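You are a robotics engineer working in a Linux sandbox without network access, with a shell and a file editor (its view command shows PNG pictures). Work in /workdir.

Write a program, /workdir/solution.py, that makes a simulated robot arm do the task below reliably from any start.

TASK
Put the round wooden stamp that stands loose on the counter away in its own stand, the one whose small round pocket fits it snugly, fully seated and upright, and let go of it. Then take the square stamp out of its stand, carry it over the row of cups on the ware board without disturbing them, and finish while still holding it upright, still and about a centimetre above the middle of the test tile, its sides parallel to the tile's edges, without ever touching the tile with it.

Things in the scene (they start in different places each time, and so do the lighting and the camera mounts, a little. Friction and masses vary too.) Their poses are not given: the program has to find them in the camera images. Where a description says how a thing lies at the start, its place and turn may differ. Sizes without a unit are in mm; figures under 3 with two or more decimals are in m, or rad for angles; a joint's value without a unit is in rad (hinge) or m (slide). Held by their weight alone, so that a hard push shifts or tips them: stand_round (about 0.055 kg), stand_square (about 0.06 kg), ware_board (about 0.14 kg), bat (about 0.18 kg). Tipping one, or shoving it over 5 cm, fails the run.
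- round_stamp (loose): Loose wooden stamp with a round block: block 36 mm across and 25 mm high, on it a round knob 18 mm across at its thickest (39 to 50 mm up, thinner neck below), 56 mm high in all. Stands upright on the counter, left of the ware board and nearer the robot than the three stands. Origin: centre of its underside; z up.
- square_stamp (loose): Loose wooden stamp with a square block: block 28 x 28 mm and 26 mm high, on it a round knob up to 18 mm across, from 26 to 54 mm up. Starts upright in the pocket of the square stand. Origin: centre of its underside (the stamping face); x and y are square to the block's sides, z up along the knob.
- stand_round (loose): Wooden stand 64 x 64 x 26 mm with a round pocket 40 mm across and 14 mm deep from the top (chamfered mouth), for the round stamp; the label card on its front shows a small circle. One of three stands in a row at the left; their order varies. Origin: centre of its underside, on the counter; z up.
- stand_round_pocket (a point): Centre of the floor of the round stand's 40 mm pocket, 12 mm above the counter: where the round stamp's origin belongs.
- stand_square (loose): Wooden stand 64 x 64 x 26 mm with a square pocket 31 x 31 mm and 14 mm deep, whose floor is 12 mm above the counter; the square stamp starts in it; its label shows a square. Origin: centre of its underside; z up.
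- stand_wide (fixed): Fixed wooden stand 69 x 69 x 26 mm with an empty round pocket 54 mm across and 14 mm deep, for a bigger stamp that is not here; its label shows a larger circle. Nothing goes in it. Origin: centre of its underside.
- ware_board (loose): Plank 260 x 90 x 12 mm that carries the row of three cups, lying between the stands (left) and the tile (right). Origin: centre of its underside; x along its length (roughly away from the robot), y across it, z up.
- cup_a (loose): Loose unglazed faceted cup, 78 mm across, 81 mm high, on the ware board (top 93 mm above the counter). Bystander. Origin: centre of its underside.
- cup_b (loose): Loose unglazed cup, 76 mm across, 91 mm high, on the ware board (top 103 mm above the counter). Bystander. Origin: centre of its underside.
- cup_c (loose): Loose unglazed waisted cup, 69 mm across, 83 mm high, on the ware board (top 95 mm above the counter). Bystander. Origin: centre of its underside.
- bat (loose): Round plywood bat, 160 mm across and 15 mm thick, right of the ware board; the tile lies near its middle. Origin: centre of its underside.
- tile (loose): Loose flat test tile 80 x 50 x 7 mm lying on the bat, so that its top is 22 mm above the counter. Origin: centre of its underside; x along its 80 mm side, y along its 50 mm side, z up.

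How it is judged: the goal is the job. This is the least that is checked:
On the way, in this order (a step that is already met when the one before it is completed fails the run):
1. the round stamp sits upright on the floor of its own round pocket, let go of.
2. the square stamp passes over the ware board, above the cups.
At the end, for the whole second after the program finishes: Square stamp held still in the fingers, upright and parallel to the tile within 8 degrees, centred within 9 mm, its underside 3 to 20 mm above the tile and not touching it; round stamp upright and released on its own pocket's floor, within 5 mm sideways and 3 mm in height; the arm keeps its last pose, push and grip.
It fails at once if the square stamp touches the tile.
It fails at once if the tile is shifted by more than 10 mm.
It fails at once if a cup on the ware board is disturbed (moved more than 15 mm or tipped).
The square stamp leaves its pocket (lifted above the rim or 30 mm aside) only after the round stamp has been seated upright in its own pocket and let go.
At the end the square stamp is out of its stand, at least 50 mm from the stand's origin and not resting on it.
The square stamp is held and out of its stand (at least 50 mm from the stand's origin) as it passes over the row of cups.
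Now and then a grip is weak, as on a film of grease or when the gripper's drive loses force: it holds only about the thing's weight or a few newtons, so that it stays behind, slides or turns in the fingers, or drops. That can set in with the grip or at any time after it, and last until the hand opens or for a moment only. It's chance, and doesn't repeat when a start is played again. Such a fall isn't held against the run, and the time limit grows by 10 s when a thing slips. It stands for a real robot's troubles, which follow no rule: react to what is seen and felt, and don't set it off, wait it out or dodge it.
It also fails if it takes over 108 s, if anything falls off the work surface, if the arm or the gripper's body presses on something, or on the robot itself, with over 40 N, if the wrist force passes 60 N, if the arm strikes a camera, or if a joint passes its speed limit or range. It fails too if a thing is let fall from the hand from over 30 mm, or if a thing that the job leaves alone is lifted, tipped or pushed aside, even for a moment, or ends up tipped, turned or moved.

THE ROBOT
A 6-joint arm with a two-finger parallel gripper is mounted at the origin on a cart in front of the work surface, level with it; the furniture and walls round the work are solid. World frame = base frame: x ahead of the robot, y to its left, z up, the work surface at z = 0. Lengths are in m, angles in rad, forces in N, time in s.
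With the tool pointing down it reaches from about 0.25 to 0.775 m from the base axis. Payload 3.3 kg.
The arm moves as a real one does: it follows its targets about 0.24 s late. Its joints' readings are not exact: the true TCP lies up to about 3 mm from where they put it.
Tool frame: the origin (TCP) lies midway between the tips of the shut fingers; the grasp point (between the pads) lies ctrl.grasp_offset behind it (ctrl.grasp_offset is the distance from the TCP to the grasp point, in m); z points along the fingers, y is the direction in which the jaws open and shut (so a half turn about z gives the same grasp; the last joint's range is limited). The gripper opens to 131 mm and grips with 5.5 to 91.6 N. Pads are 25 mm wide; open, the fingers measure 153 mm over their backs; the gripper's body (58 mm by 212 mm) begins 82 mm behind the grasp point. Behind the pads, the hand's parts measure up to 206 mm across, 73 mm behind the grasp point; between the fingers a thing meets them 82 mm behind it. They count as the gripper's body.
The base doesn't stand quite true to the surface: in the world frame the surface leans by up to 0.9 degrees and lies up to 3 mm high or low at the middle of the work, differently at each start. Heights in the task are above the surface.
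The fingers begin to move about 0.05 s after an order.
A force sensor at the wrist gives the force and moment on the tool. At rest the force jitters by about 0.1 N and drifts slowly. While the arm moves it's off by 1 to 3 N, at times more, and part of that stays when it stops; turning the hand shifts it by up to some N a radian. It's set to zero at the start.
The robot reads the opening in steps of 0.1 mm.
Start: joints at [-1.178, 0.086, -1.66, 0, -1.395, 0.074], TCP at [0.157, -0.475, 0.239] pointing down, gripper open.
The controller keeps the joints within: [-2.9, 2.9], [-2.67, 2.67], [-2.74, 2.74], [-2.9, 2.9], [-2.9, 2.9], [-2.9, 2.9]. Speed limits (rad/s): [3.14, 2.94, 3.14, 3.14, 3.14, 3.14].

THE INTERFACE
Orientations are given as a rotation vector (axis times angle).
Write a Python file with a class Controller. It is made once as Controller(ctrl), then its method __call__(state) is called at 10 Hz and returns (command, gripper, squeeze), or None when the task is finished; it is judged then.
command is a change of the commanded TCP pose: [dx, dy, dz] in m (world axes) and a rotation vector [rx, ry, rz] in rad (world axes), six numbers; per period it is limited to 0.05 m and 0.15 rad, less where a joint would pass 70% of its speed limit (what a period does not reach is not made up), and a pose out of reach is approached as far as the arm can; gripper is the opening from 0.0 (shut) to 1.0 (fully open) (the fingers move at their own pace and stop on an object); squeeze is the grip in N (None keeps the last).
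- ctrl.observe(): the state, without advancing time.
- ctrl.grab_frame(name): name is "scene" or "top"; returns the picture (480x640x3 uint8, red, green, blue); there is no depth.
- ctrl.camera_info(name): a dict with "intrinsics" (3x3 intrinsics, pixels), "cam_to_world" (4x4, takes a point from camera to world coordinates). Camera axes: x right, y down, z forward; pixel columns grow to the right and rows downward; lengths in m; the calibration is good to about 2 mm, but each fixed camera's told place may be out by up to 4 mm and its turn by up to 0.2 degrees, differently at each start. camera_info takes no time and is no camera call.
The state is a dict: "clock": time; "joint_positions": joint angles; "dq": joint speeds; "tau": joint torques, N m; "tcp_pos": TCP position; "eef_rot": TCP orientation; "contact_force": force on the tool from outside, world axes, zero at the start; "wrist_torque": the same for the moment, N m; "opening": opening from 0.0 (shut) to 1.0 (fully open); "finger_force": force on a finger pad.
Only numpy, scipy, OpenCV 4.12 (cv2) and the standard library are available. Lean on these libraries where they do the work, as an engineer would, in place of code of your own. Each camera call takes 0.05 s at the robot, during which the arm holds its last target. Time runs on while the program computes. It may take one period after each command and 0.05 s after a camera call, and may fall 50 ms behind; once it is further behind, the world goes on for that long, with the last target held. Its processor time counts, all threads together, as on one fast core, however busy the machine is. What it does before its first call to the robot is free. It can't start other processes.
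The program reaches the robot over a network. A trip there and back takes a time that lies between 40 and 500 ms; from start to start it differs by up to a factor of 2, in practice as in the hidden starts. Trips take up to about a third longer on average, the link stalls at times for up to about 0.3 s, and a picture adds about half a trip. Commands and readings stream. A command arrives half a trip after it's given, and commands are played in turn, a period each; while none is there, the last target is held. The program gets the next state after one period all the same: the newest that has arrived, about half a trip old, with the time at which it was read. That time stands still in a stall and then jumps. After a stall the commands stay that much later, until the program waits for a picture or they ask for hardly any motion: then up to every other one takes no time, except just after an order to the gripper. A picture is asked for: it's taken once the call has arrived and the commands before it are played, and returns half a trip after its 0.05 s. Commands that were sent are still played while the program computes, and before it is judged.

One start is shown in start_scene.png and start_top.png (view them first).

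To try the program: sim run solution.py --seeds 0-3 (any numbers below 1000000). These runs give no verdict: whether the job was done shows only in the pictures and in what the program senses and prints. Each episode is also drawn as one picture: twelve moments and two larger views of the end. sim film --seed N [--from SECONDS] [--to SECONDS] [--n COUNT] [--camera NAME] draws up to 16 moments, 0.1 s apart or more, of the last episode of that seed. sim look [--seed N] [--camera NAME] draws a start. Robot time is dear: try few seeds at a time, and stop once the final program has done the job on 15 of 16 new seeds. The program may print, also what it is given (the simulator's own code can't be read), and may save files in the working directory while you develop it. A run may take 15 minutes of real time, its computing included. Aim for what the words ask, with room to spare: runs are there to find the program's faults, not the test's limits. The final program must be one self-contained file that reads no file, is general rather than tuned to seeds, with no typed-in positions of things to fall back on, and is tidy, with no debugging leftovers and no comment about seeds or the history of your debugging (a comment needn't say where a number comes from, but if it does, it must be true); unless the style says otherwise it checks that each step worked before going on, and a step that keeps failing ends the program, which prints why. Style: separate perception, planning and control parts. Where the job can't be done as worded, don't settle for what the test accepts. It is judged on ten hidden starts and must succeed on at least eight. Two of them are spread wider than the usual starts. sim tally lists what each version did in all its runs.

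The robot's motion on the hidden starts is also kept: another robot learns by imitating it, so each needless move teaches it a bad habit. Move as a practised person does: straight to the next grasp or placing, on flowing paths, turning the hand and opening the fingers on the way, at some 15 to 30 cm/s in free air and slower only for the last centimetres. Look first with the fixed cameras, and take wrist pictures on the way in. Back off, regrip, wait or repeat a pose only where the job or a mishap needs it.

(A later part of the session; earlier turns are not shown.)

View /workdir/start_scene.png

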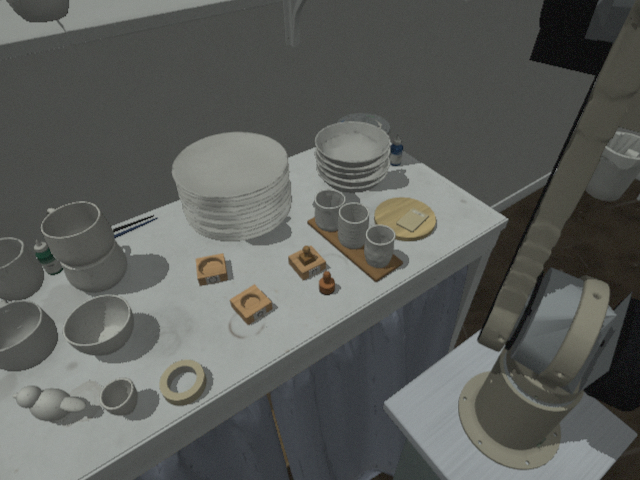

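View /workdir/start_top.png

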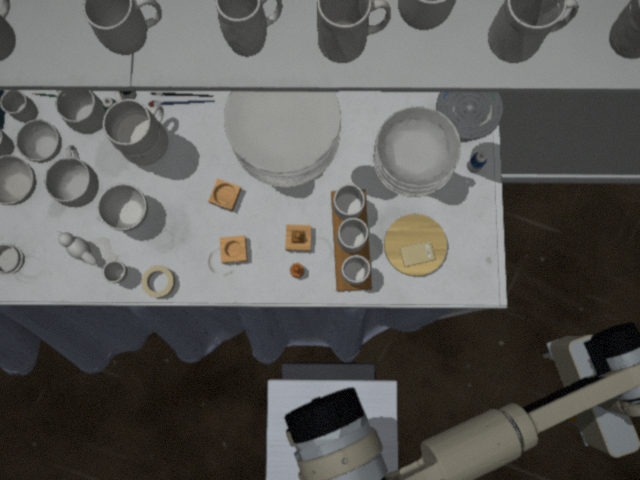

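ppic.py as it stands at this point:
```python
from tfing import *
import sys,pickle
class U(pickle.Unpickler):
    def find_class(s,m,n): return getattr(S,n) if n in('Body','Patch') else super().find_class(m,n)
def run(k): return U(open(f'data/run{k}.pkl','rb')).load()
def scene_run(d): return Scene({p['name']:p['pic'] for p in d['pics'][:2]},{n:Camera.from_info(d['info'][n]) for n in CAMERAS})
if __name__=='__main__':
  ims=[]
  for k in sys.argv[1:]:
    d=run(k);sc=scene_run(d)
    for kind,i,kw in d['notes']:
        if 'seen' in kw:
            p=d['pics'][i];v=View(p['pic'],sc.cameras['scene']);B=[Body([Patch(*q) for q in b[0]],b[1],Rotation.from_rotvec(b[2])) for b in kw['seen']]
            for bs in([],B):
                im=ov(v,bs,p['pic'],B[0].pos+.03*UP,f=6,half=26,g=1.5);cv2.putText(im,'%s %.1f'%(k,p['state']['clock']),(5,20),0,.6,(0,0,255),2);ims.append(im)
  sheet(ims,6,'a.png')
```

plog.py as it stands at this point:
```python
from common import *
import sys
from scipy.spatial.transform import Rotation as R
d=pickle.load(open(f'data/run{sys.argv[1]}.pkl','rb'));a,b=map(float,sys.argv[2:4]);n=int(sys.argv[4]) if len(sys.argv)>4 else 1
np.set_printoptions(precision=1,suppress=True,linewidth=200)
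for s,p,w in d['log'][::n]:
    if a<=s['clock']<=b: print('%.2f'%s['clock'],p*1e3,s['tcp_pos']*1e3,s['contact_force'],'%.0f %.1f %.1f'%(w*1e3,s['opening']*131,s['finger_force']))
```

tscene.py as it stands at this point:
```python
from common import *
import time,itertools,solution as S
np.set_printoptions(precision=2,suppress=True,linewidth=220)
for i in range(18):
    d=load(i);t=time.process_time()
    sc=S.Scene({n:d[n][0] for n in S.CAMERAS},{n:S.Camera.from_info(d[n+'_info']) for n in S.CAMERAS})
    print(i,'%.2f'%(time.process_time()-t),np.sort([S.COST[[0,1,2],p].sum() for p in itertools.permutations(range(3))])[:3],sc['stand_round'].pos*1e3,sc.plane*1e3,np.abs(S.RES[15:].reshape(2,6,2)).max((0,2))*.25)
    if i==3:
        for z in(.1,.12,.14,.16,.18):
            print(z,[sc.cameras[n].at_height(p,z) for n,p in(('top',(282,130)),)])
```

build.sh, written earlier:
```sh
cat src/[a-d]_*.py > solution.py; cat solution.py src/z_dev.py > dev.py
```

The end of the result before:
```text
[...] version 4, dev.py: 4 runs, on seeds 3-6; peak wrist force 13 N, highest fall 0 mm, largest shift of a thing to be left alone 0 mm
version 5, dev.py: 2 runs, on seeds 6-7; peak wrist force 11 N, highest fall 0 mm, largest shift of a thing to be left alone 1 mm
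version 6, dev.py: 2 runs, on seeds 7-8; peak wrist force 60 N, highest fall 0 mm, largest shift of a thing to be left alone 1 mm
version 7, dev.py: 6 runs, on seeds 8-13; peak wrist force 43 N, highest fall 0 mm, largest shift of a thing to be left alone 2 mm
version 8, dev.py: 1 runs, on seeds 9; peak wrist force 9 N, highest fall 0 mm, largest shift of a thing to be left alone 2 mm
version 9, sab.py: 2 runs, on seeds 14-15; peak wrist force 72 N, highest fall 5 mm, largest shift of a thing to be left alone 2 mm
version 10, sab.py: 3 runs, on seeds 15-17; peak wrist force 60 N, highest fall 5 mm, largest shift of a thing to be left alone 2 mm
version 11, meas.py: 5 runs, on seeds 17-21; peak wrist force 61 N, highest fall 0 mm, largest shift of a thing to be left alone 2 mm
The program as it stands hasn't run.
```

```bash
cd /workdir && sh build.sh && python3 ppic.py 20 && python3 plog.py 20 41 51 1; cat tfing.py common.py
```

View /workdir/pics/a.png

```text
41.01 [488.9 173.5  33. ] [491.7 174.8  71.2] [-2.1 -0.5 -0.9] 44 44.0 0.0
41.11 [488.9 173.5  33. ] [491.7 174.8  68.7] [-0.9 -0.2  0.7] 0 44.0 0.0
41.21 [488.9 173.5  33. ] [491.9 174.9  63.8] [-1.5 -1.4 -0.2] 0 44.0 0.0
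41.30 [488.9 173.5  33. ] [491.9 174.8  57.2] [-1.4 -1.2 -0.1] 0 44.0 0.0
41.41 [488.9 173.5  33. ] [491.  174.4  47.7] [-0.3 -0.1 -0.7] 0 44.0 0.0
41.50 [488.9 173.5  33. ] [489.7 173.7  40.9] [-0.7 -0.4 -0.9] 0 44.0 0.0
41.61 [488.9 173.5  33. ] [489.  173.3  36.4] [-0.5 -0.1 -0.7] 0 44.0 0.0
41.71 [488.9 173.5  33. ] [489.1 173.3  35. ] [-0.6 -0.3 -0.4] 0 37.6 0.0
41.80 [488.9 173.5  33. ] [489.2 173.4  34.5] [-0.8 -0.6  0.4] 0 18.7 0.5
41.91 [488.9 173.5  33. ] [489.3 173.4  34.4] [-0.7 -0.6  3.1] 0 17.3 16.0
42.01 [488.9 173.5  35.8] [489.4 173.5  34.3] [-1.2 -0.2  5.3] 0 17.3 16.0
42.11 [488.9 173.5  40.6] [489.4 173.5  34.3] [-1.3 -0.   6.4] 0 17.3 16.0
42.20 [488.9 173.5  45.6] [489.4 173.5  34.3] [-1.4 -0.   6.5] 0 17.3 16.0
42.31 [488.9 173.9  54.5] [489.4 173.5  34.3] [-1.5 -0.   6.4] 0 17.3 16.0
42.41 [489.6 177.7  68.5] [489.4 173.5  34.3] [-1.4 -0.   6.5] 0 17.3 16.0
42.51 [491.7 189.7  82.1] [489.4 173.5  34.3] [-1.5 -0.1  6.6] 0 17.3 16.0
42.61 [495.3 210.3  88.4] [489.4 173.5  34.3] [-1.3 -0.   6.4] 0 17.3 16.0
42.69 [499.3 233.1  88.3] [489.4 173.5  34.3] [-1.4 -0.   6.4] 0 17.3 16.0
42.81 [502.3 250.3  86. ] [489.3 173.4  34.3] [-0.2 -0.1  2.6] 0 17.3 16.0
42.91 [504.1 260.9  80.9] [487.  172.4  36.2] [ 0.1 -0.6 -1.1] 0 17.3 16.0
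43.01 [504.4 262.5  73.5] [485.7 171.9  42.1] [-0.9 -0.1 -1.6] 0 17.3 16.0
43.10 [504.4 262.5  70.7] [487.5 172.6  52. ] [ 0.1 -1.4  0.8] 0 17.3 16.0
43.21 [504.4 262.5  70.7] [490.6 177.9  66.6] [-0.8 -1.1  0.4] 0 17.3 16.0
43.31 [504.4 262.5  70.7] [494.  190.5  79. ] [-3.4 -1.4  1.1] 0 17.3 16.0
43.41 [504.4 262.5  70.7] [498.3 208.9  88.2] [-1.2  0.4  0.4] 0 17.3 16.0
43.51 [504.3 262.6  69.9] [501.8 227.8  90.9] [0.8 0.6 0.9] 0 17.3 16.0
44.44 [504.  262.7  68.6] [504.5 262.1  71.3] [-0.4 -0.6 -0.5] 0 17.4 10.0
44.54 [503.7 262.8  67. ] [504.5 262.1  71.2] [-0.5 -0.9 -0.7] 0 17.4 10.0
44.65 [503.4 263.   65.4] [504.5 262.2  71.2] [-0.6 -0.6 -0.6] 0 17.4 10.0
44.74 [503.2 263.1  63.8] [504.5 262.2  71.2] [-0.7 -0.7 -0.6] 0 17.4 10.0
44.85 [503.1 263.1  62.1] [504.5 262.2  71.2] [-0.6 -0.7 -0.7] 0 17.4 10.0
44.94 [503.1 263.1  60.5] [504.5 262.2  71.2] [-0.8 -0.6 -0.6] 0 17.4 10.0
45.04 [503.1 263.1  58.9] [504.7 262.4  71. ] [-0.9 -0.7 -0.5] 0 17.4 10.0
45.14 [503.1 263.1  57.2] [505.  262.7  70.6] [-0.5 -0.7 -0.4] 0 17.4 10.0
45.25 [503.1 263.1  55.6] [505.4 263.2  69.9] [-0.6 -0.6 -0.6] 0 17.4 10.0
45.35 [503.1 263.1  54. ] [505.8 263.8  69.2] [-0.6 -0.4 -0.4] 0 17.4 10.0
45.45 [503.1 263.1  52.3] [505.2 263.6  67.4] [-0.6 -0.4 -0.7] 0 17.4 10.0
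45.55 [503.1 263.1  50.7] [504.2 263.2  65.1] [-0.6 -0.9 -0.7] 0 17.4 10.0
45.65 [503.1 263.1  49.1] [503.7 263.   63.2] [-0.6 -0.2 -1.1] 0 17.4 10.0
45.73 [503.1 263.1  47.4] [503.5 263.   61.7] [-0.5 -0.3 -0.9] 0 17.4 10.0
45.85 [503.1 263.1  46. ] [503.4 262.9  59.7] [-0.6 -0.6  0.8] 0 17.4 10.0
45.95 [503.1 263.1  45.2] [504.  263.5  59.2] [-2.6  1.2 13.2] 0 17.4 10.0
46.04 [504.4 264.1  58.7] [504.4 264.1  58.7] [-4.1  3.2 18.2] 0 17.4 10.0
46.15 [504.5 264.1  60.7] [504.9 265.   57.9] [-5.1  4.5 20.8] 0 17.6 10.0
46.24 [504.6 264.   64.7] [505.3 265.4  56.9] [-4.9  4.3 21.4] 0 17.6 10.0
46.35 [504.8 264.   68.7] [505.6 265.6  55.2] [-4.1  4.3 21.1] 0 17.6 10.0
46.45 [504.9 264.   70.7] [505.9 265.8  53.7] [-2.9  5.  22.4] 0 17.6 10.0
46.55 [504.9 264.   70.7] [506.2 265.9  52.3] [-2.1  4.6 22.2] 0 17.7 10.0
46.65 [504.9 264.   70.7] [506.3 266.   51.2] [-1.7  5.3 22.2] 0 17.7 10.0
46.74 [504.9 264.   70.7] [506.2 265.9  51.3] [-0.8  5.4 21.3] 0 17.6 10.0
46.85 [504.7 264.   69.9] [503.9 264.5  52.1] [ 0.1 -0.7 -0. ] 0 17.6 10.0
47.79 [504.5 263.8  68.5] [504.6 264.2  71. ] [-0.5 -0.4 -0.6] 0 17.6 10.0
47.89 [504.2 263.7  66.8] [504.8 264.   71.1] [-0.6 -0.4 -0.5] 0 17.6 10.0
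47.99 [504.  263.6  65.2] [504.8 263.9  71.1] [-0.6 -0.4 -0.6] 0 17.6 10.0
48.09 [503.7 263.4  63.5] [504.8 263.9  71.1] [-0.7 -0.6 -0.8] 0 17.6 10.0
48.19 [503.4 263.3  61.9] [504.9 263.9  71.1] [-0.7 -0.6 -0.7] 0 17.6 10.0
48.28 [503.2 263.2  60.2] [504.9 263.9  71.1] [-0.7 -0.5 -0.7] 0 17.6 10.0
48.39 [503.1 263.1  58.6] [504.9 263.9  71.1] [-0.6 -0.6 -0.7] 0 17.6 10.0
48.49 [503.1 263.1  56.9] [504.9 263.9  71.1] [-0.6 -0.6 -0.7] 0 17.6 10.0
48.58 [503.1 263.1  55.2] [504.9 263.9  71.1] [-1.  -0.7 -0.4] 0 17.6 10.0
48.69 [503.1 263.1  53.6] [506.  264.6  70.8] [-0.1 -0.6 -0.3] 0 17.6 10.0
48.79 [503.1 263.1  51.9] [505.5 264.3  69.1] [-0.6 -0.8 -0.6] 0 17.6 10.0
48.89 [503.1 263.1  50.2] [504.6 263.7  66.3] [-1.  -0.1 -0.6] 0 17.6 10.0
48.99 [503.1 263.1  48.5] [503.9 263.3  63.6] [-1.1 -0.9 -0.7] 0 17.6 10.0
49.09 [503.1 263.1  46.9] [503.5 263.1  61.4] [-1.1 -0.4 -1.1] 0 17.6 10.0
49.19 [503.1 263.1  45.2] [503.3 263.   59.5] [-0.4 -0.4 -1. ] 0 17.6 10.0
49.28 [503.1 263.1  43.5] [503.3 262.8  57.8] [-0.5 -0.7 -1. ] 0 17.6 10.0
49.39 [503.1 263.1  42.1] [503.3 262.8  55.9] [-0.4 -0.5 -0.8] 0 17.6 10.0
49.49 [503.1 263.1  41.2] [503.3 262.8  54.2] [-0.8 -0.7 -0.3] 0 17.6 10.0
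49.58 [503.1 263.1  41.2] [503.3 262.7  52.7] [-0.4 -1.1 -0.6] 0 17.6 10.0
49.69 [503.1 263.1  41.2] [503.6 263.   51.5] [-3.   0.7 13.1] 0 17.7 10.0
49.77 [504.  263.2  51.2] [504.  263.2  51.2] [-4.9  2.3 18.8] 0 17.7 10.0
49.89 [504.2 263.4  54.1] [504.7 263.7  50.5] [-7.9  2.5 28.7] 0 17.9 13.5
from common import *
import solution as S
from solution import *
np.set_printoptions(precision=2,suppress=True,linewidth=220)
def hand_of(st): return Body([],st['tcp_pos'].copy(),Rotation.from_rotvec(st['eef_rot'])*TOOL_DOWN.inv())
def ov(v,bs,pic,c3,f=10,half=24,g=1.6):
    c=np.rint(v.camera.project(c3)).astype(int)-half
    im=cv2.resize(np.ascontiguousarray(pic[c[1]:c[1]+2*half,c[0]:c[0]+2*half,::-1]),None,fx=f,fy=f,interpolation=cv2.INTER_CUBIC)
    im=np.clip(im*g,0,255).astype(np.uint8)
    for b in bs:
      for o in v._outlines(b):
        if o is not None: cv2.polylines(im,[np.rint(((o-c+.5)*f-.5)*16).astype(np.int32)],True,(255,0,0),1,cv2.LINE_AA,4)
    return im
def scene_of(d):
    return Scene({n:d[n][0] for n in CAMERAS},{n:Camera.from_info(d[n+'_info']) for n in CAMERAS})
if __name__=='__main__':
    items=[]
    sc=scene_of(load(3)); log,pics=pickle.load(open('data/exp1.pkl','rb'))
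    items+=[(sc,pics[i][0],pics[i][1]) for i in(0,1,3,6)]
    sc=scene_of(load(7)); d=pickle.load(open('data/run7.pkl','rb'))
    items+=[(sc,p['pic'],p['state']) for p in d['pics'][2:]]
    ims=[];im2=[]
    for sc,pic,st in items:
        v=View(pic,sc.cameras['scene']);h=hand_of(st)
        ims.append(ov(v,[replace(h,shape=s) for s in fingers(st['opening']*.131)],pic,h.pos+.01*UP,g=2.))
        c=np.rint(v.camera.project(h.pos+.01*UP)).astype(int)-24
        im2.append(cv2.resize(warmth(v.colour[c[1]:c[1]+48,c[0]:c[0]+48])*450+60,None,fx=10,fy=10,interpolation=cv2.INTER_NEAREST))
    sheet(ims[:4]+im2[:4]+ims[4:]+im2[4:],4,'a.png')
import pickle,numpy as np,cv2
def load(i): return pickle.load(open(f'/workdir/data/s{i}.pkl','rb'))
def sheet(ims,cols,name):
    ims=[np.clip(i,0,255).astype(np.uint8) for i in ims]
    ims=[cv2.cvtColor(i,cv2.COLOR_GRAY2BGR) if i.ndim==2 else i for i in ims]
    h=max(i.shape[0] for i in ims);w=max(i.shape[1] for i in ims)
    ims=[cv2.copyMakeBorder(i,0,h-i.shape[0]+2,0,w-i.shape[1]+2,0) for i in ims]
    while len(ims)%cols: ims.append(ims[0]*0)
    cv2.imwrite('/workdir/pics/'+name,np.vstack([np.hstack(ims[i:i+cols]) for i in range(0,len(ims),cols)]))
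```

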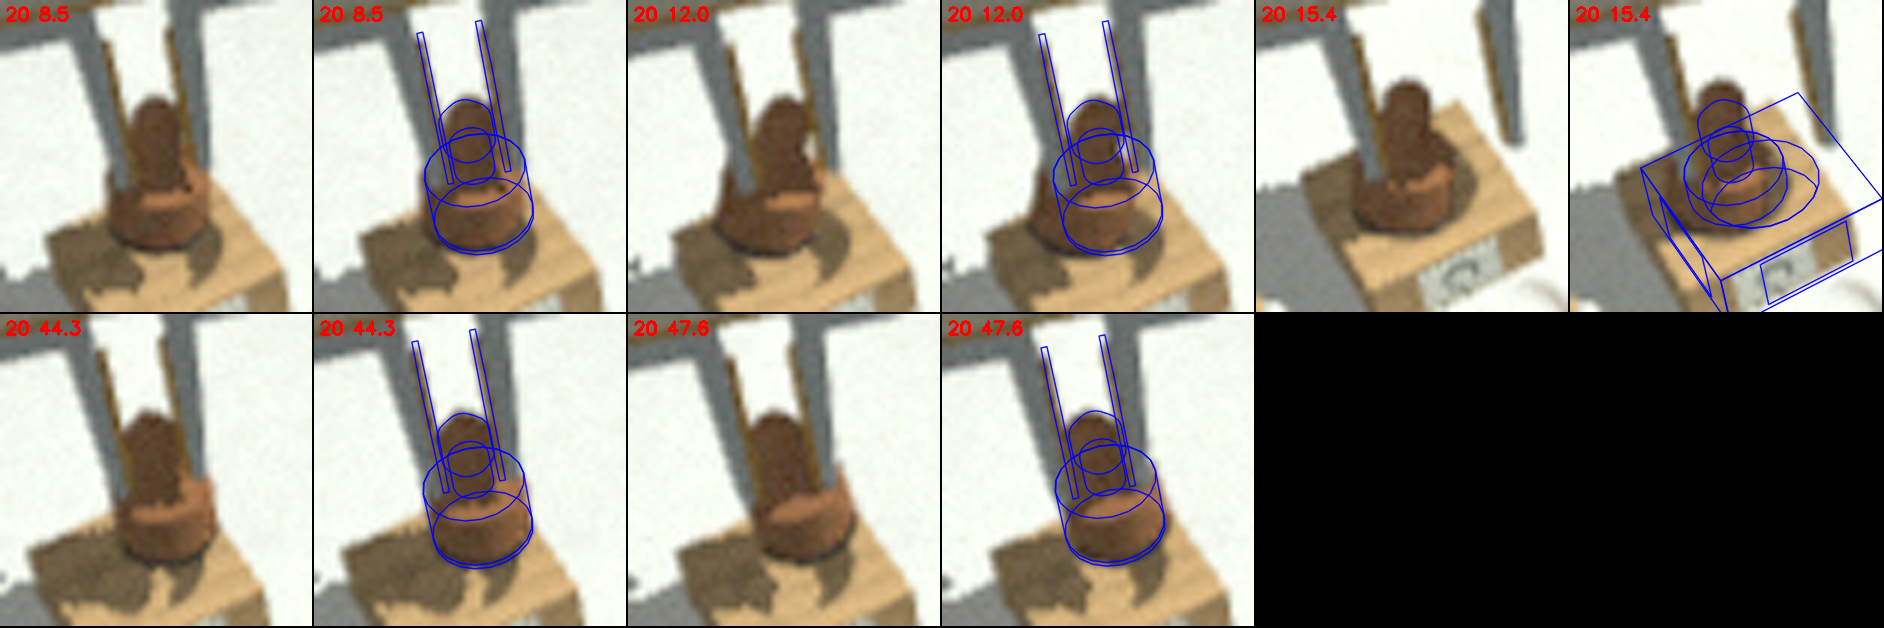

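```bash
cd /workdir && cat > ttilt.py <<'E'
from ppic import *
import time,itertools
for k in range(7,22):
    d=run(k);sc=scene_run(d)
    print(k,'naming',np.sort([S.COST[[0,1,2],p].sum() for p in itertools.permutations(range(3))])[:2])
    st0=sc['stand_round']
    for kind,i,kw in d['notes']:
        if kind=='held':
            p=d['pics'][i];v=sc.view(p['pic'],'scene',.5);h=hand_of(p['state']);h.pos=h.pos+p['bias'];op=p['state']['opening']*.131
            if op>.022 or 'h' not in kw: continue
            n='round_stamp';g=Body(SHAPES[n],h.point(kw['h']/1e3),h.rot)
            s,f,c=sc.sight(v,n,g,h,op,(0,.005,.01))
            comp=sc._with_hand(v,n,s.pos,f,op)
            ac,al=v.camera.across(s.pos)
            steps=np.vstack([SLIDE,np.r_[0,0,0,f.rot.apply([.04,0,0])]])
            s2,c2=fit(s,steps,[(v,lambda p:comp(f,p))],(1,.7,0,0,0))
            print('   t %.1f op %.2f tilt %.1f'%(p['state']['clock'],op*1e3,np.degrees((s2.rot*s.rot.inv()).as_rotvec()@f.rot.apply([1,0,0]))),'base shift',np.array([ac,al])@(s2.pos-s.pos)*1e3,'rel fingers %.1f'%(ac@(s2.pos-f.pos)*1e3),end=' ')
            _,far,near=hand_parts(op,f.rot.inv().apply(v.camera.pos-f.pos))
            behind=sc.backdrop(v,st0.pos,['stand_round',*OWN_STAND])
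            b,_=fit(st0,SLIDE_AND_TURN,[(v,lambda p:[*behind,p,replace(f,shape=far),s2,replace(f,shape=near)])],(2,2,1.5,1,0,0))
            print('stand',np.array([ac,al])@(b.pos-st0.pos)*1e3,'%.1f'%np.degrees(b.yaw-st0.yaw))
E
python3 ttilt.py; python3 tscene.py | cut -c1-40
```

```text
7 naming [0.17 0.28]
   t 8.8 op 17.30 tilt 2.4 base shift [1.1  0.07] rel fingers 1.7 stand [-0.26 -0.18] 0.2
8 naming [0.2  0.25]
   t 17.5 op 17.30 tilt 2.3 base shift [0.9  0.07] rel fingers 0.9 stand [-0.26 -0.07] 0.3
9 naming [0.54 0.61]
   t 9.6 op 17.30 tilt 1.2 base shift [ 0.49 -0.05] rel fingers 0.5 stand [0.46 0.14] -0.3
10 naming [0.14 0.18]
   t 8.1 op 17.30 tilt 0.4 base shift [0.11 0.01] rel fingers 0.4 stand [-0.13 -0.46] 0.2
11 naming [0.51 0.56]
   t 8.7 op 17.30 tilt 1.5 base shift [0.69 0.24] rel fingers -0.0 stand [ 0.41 -0.01] -0.1
12 naming [0.22 0.31]
   t 8.7 op 17.30 tilt 2.8 base shift [1.21 0.02] rel fingers 1.5 stand [-0.51  0.27] -0.2
13 naming [0.19 0.24]
   t 9.3 op 17.30 tilt 4.4 base shift [1.93 0.24] rel fingers 2.5 stand [-0.17 -0.28] -0.0
14 naming [0.17 0.21]
   t 43.9 op 17.30 tilt -1.6 base shift [-0.72  0.18] rel fingers -0.9 stand [-0.08 -0.22] 0.7
15 naming [0.22 0.31]
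   t 37.8 op 17.44 tilt 0.5 base shift [ 0.36 -0.11] rel fingers 0.5 stand [0.15 0.03] 0.1
16 naming [0.25 0.35]
   t 26.4 op 17.44 tilt 1.4 base shift [ 0.55 -0.02] rel fingers 1.5 stand [-0.1  -0.02] 0.0
17 naming [0.26 0.33]
   t 8.2 op 17.44 tilt 0.5 base shift [ 0.28 -0.05] rel fingers 0.5 stand [ 0.32 -0.08] -0.2
18 naming [0.18 0.24]
   t 9.6 op 17.44 tilt 1.3 base shift [ 1.34 -0.1 ] rel fingers 1.3 stand [0.21 0.25] 0.3
   t 27.9 op 17.44 tilt -0.9 base shift [-0.31 -0.01] rel fingers -0.0 stand [-0.4   0.01] 0.2
   t 46.7 op 17.44 tilt -1.6 base shift [-0.61  0.06] rel fingers -0.2 stand [-0.73 -0.04] 0.7
   t 54.8 op 17.44 tilt -0.0 base shift [-0.01 -0.01] rel fingers 0.2 stand [-0.99 -0.31] 0.6
19 naming [0.2  0.25]
   t 8.7 op 17.44 tilt 0.7 base shift [ 0.43 -0.01] rel fingers 0.5 stand [-0.66 -0.15] -1.2
20 naming [0.6  0.61]
   t 8.5 op 17.87 tilt 8.5 base shift [4.69 0.89] rel fingers 5.7 stand [-0.29 -0.17] -0.3
   t 12.0 op 19.43 tilt 14.0 base shift [9.93 1.94] rel fingers 9.7 stand [ 4.24 -3.31] -5.4
   t 44.3 op 17.44 tilt 4.0 base shift [2.17 0.45] rel fingers 2.3 stand [ 2.27 -4.6 ] -2.7
   t 47.6 op 17.58 tilt -5.5 base shift [-2.44  0.19] rel fingers -3.6 stand [ 3.43 -6.18] -4.8
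21 naming [0.29 0.38]
   t 8.3 op 17.44 tilt 0.2 base shift [ 0.34 -0.1 ] rel fingers 0.4 stand [0.04 0.11] 0.3
0 2.36 [0.2  0.25 0.31] [605.47 252.88  
1 2.02 [0.3  0.35 0.37] [419.82 295.16  
2 3.54 [0.53 0.58 0.62] [510.65 124.67  
3 1.12 [0.18 0.25 0.31] [448.06 316.64  
0.1 [array([0.77, 0.12, 0.1 ])]
0.12 [array([0.77, 0.12, 0.12])]
0.14 [array([0.76, 0.12, 0.14])]
0.16 [array([0.75, 0.12, 0.16])]
0.18 [array([0.74, 0.12, 0.18])]
4 2.78 [0.15 0.24 0.27] [558.83 161.15  
5 1.71 [0.27 0.36 0.42] [598.12 288.65  
6 1.62 [0.22 0.28 0.3 ] [516.19 258.35  
7 2.51 [0.17 0.28 0.32] [559.98 391.02  
8 2.58 [0.2  0.25 0.32] [544.66 278.64  
9 3.27 [0.54 0.61 0.65] [593.27 389.92  
10 3.17 [0.13 0.18 0.2 ] [537.95 375.41 
11 1.99 [0.51 0.55 0.59] [580.28 269.77 
12 2.91 [0.22 0.32 0.35] [573.02 356.74 
13 1.33 [0.18 0.24 0.27] [589.77 357.37 
14 2.19 [0.17 0.21 0.25] [454.24 327.08 
15 3.30 [0.22 0.31 0.35] [552.13 206.12 
16 1.76 [0.25 0.35 0.37] [608.27 379.34 
17 2.35 [0.26 0.34 0.37] [505.5   53.55
```

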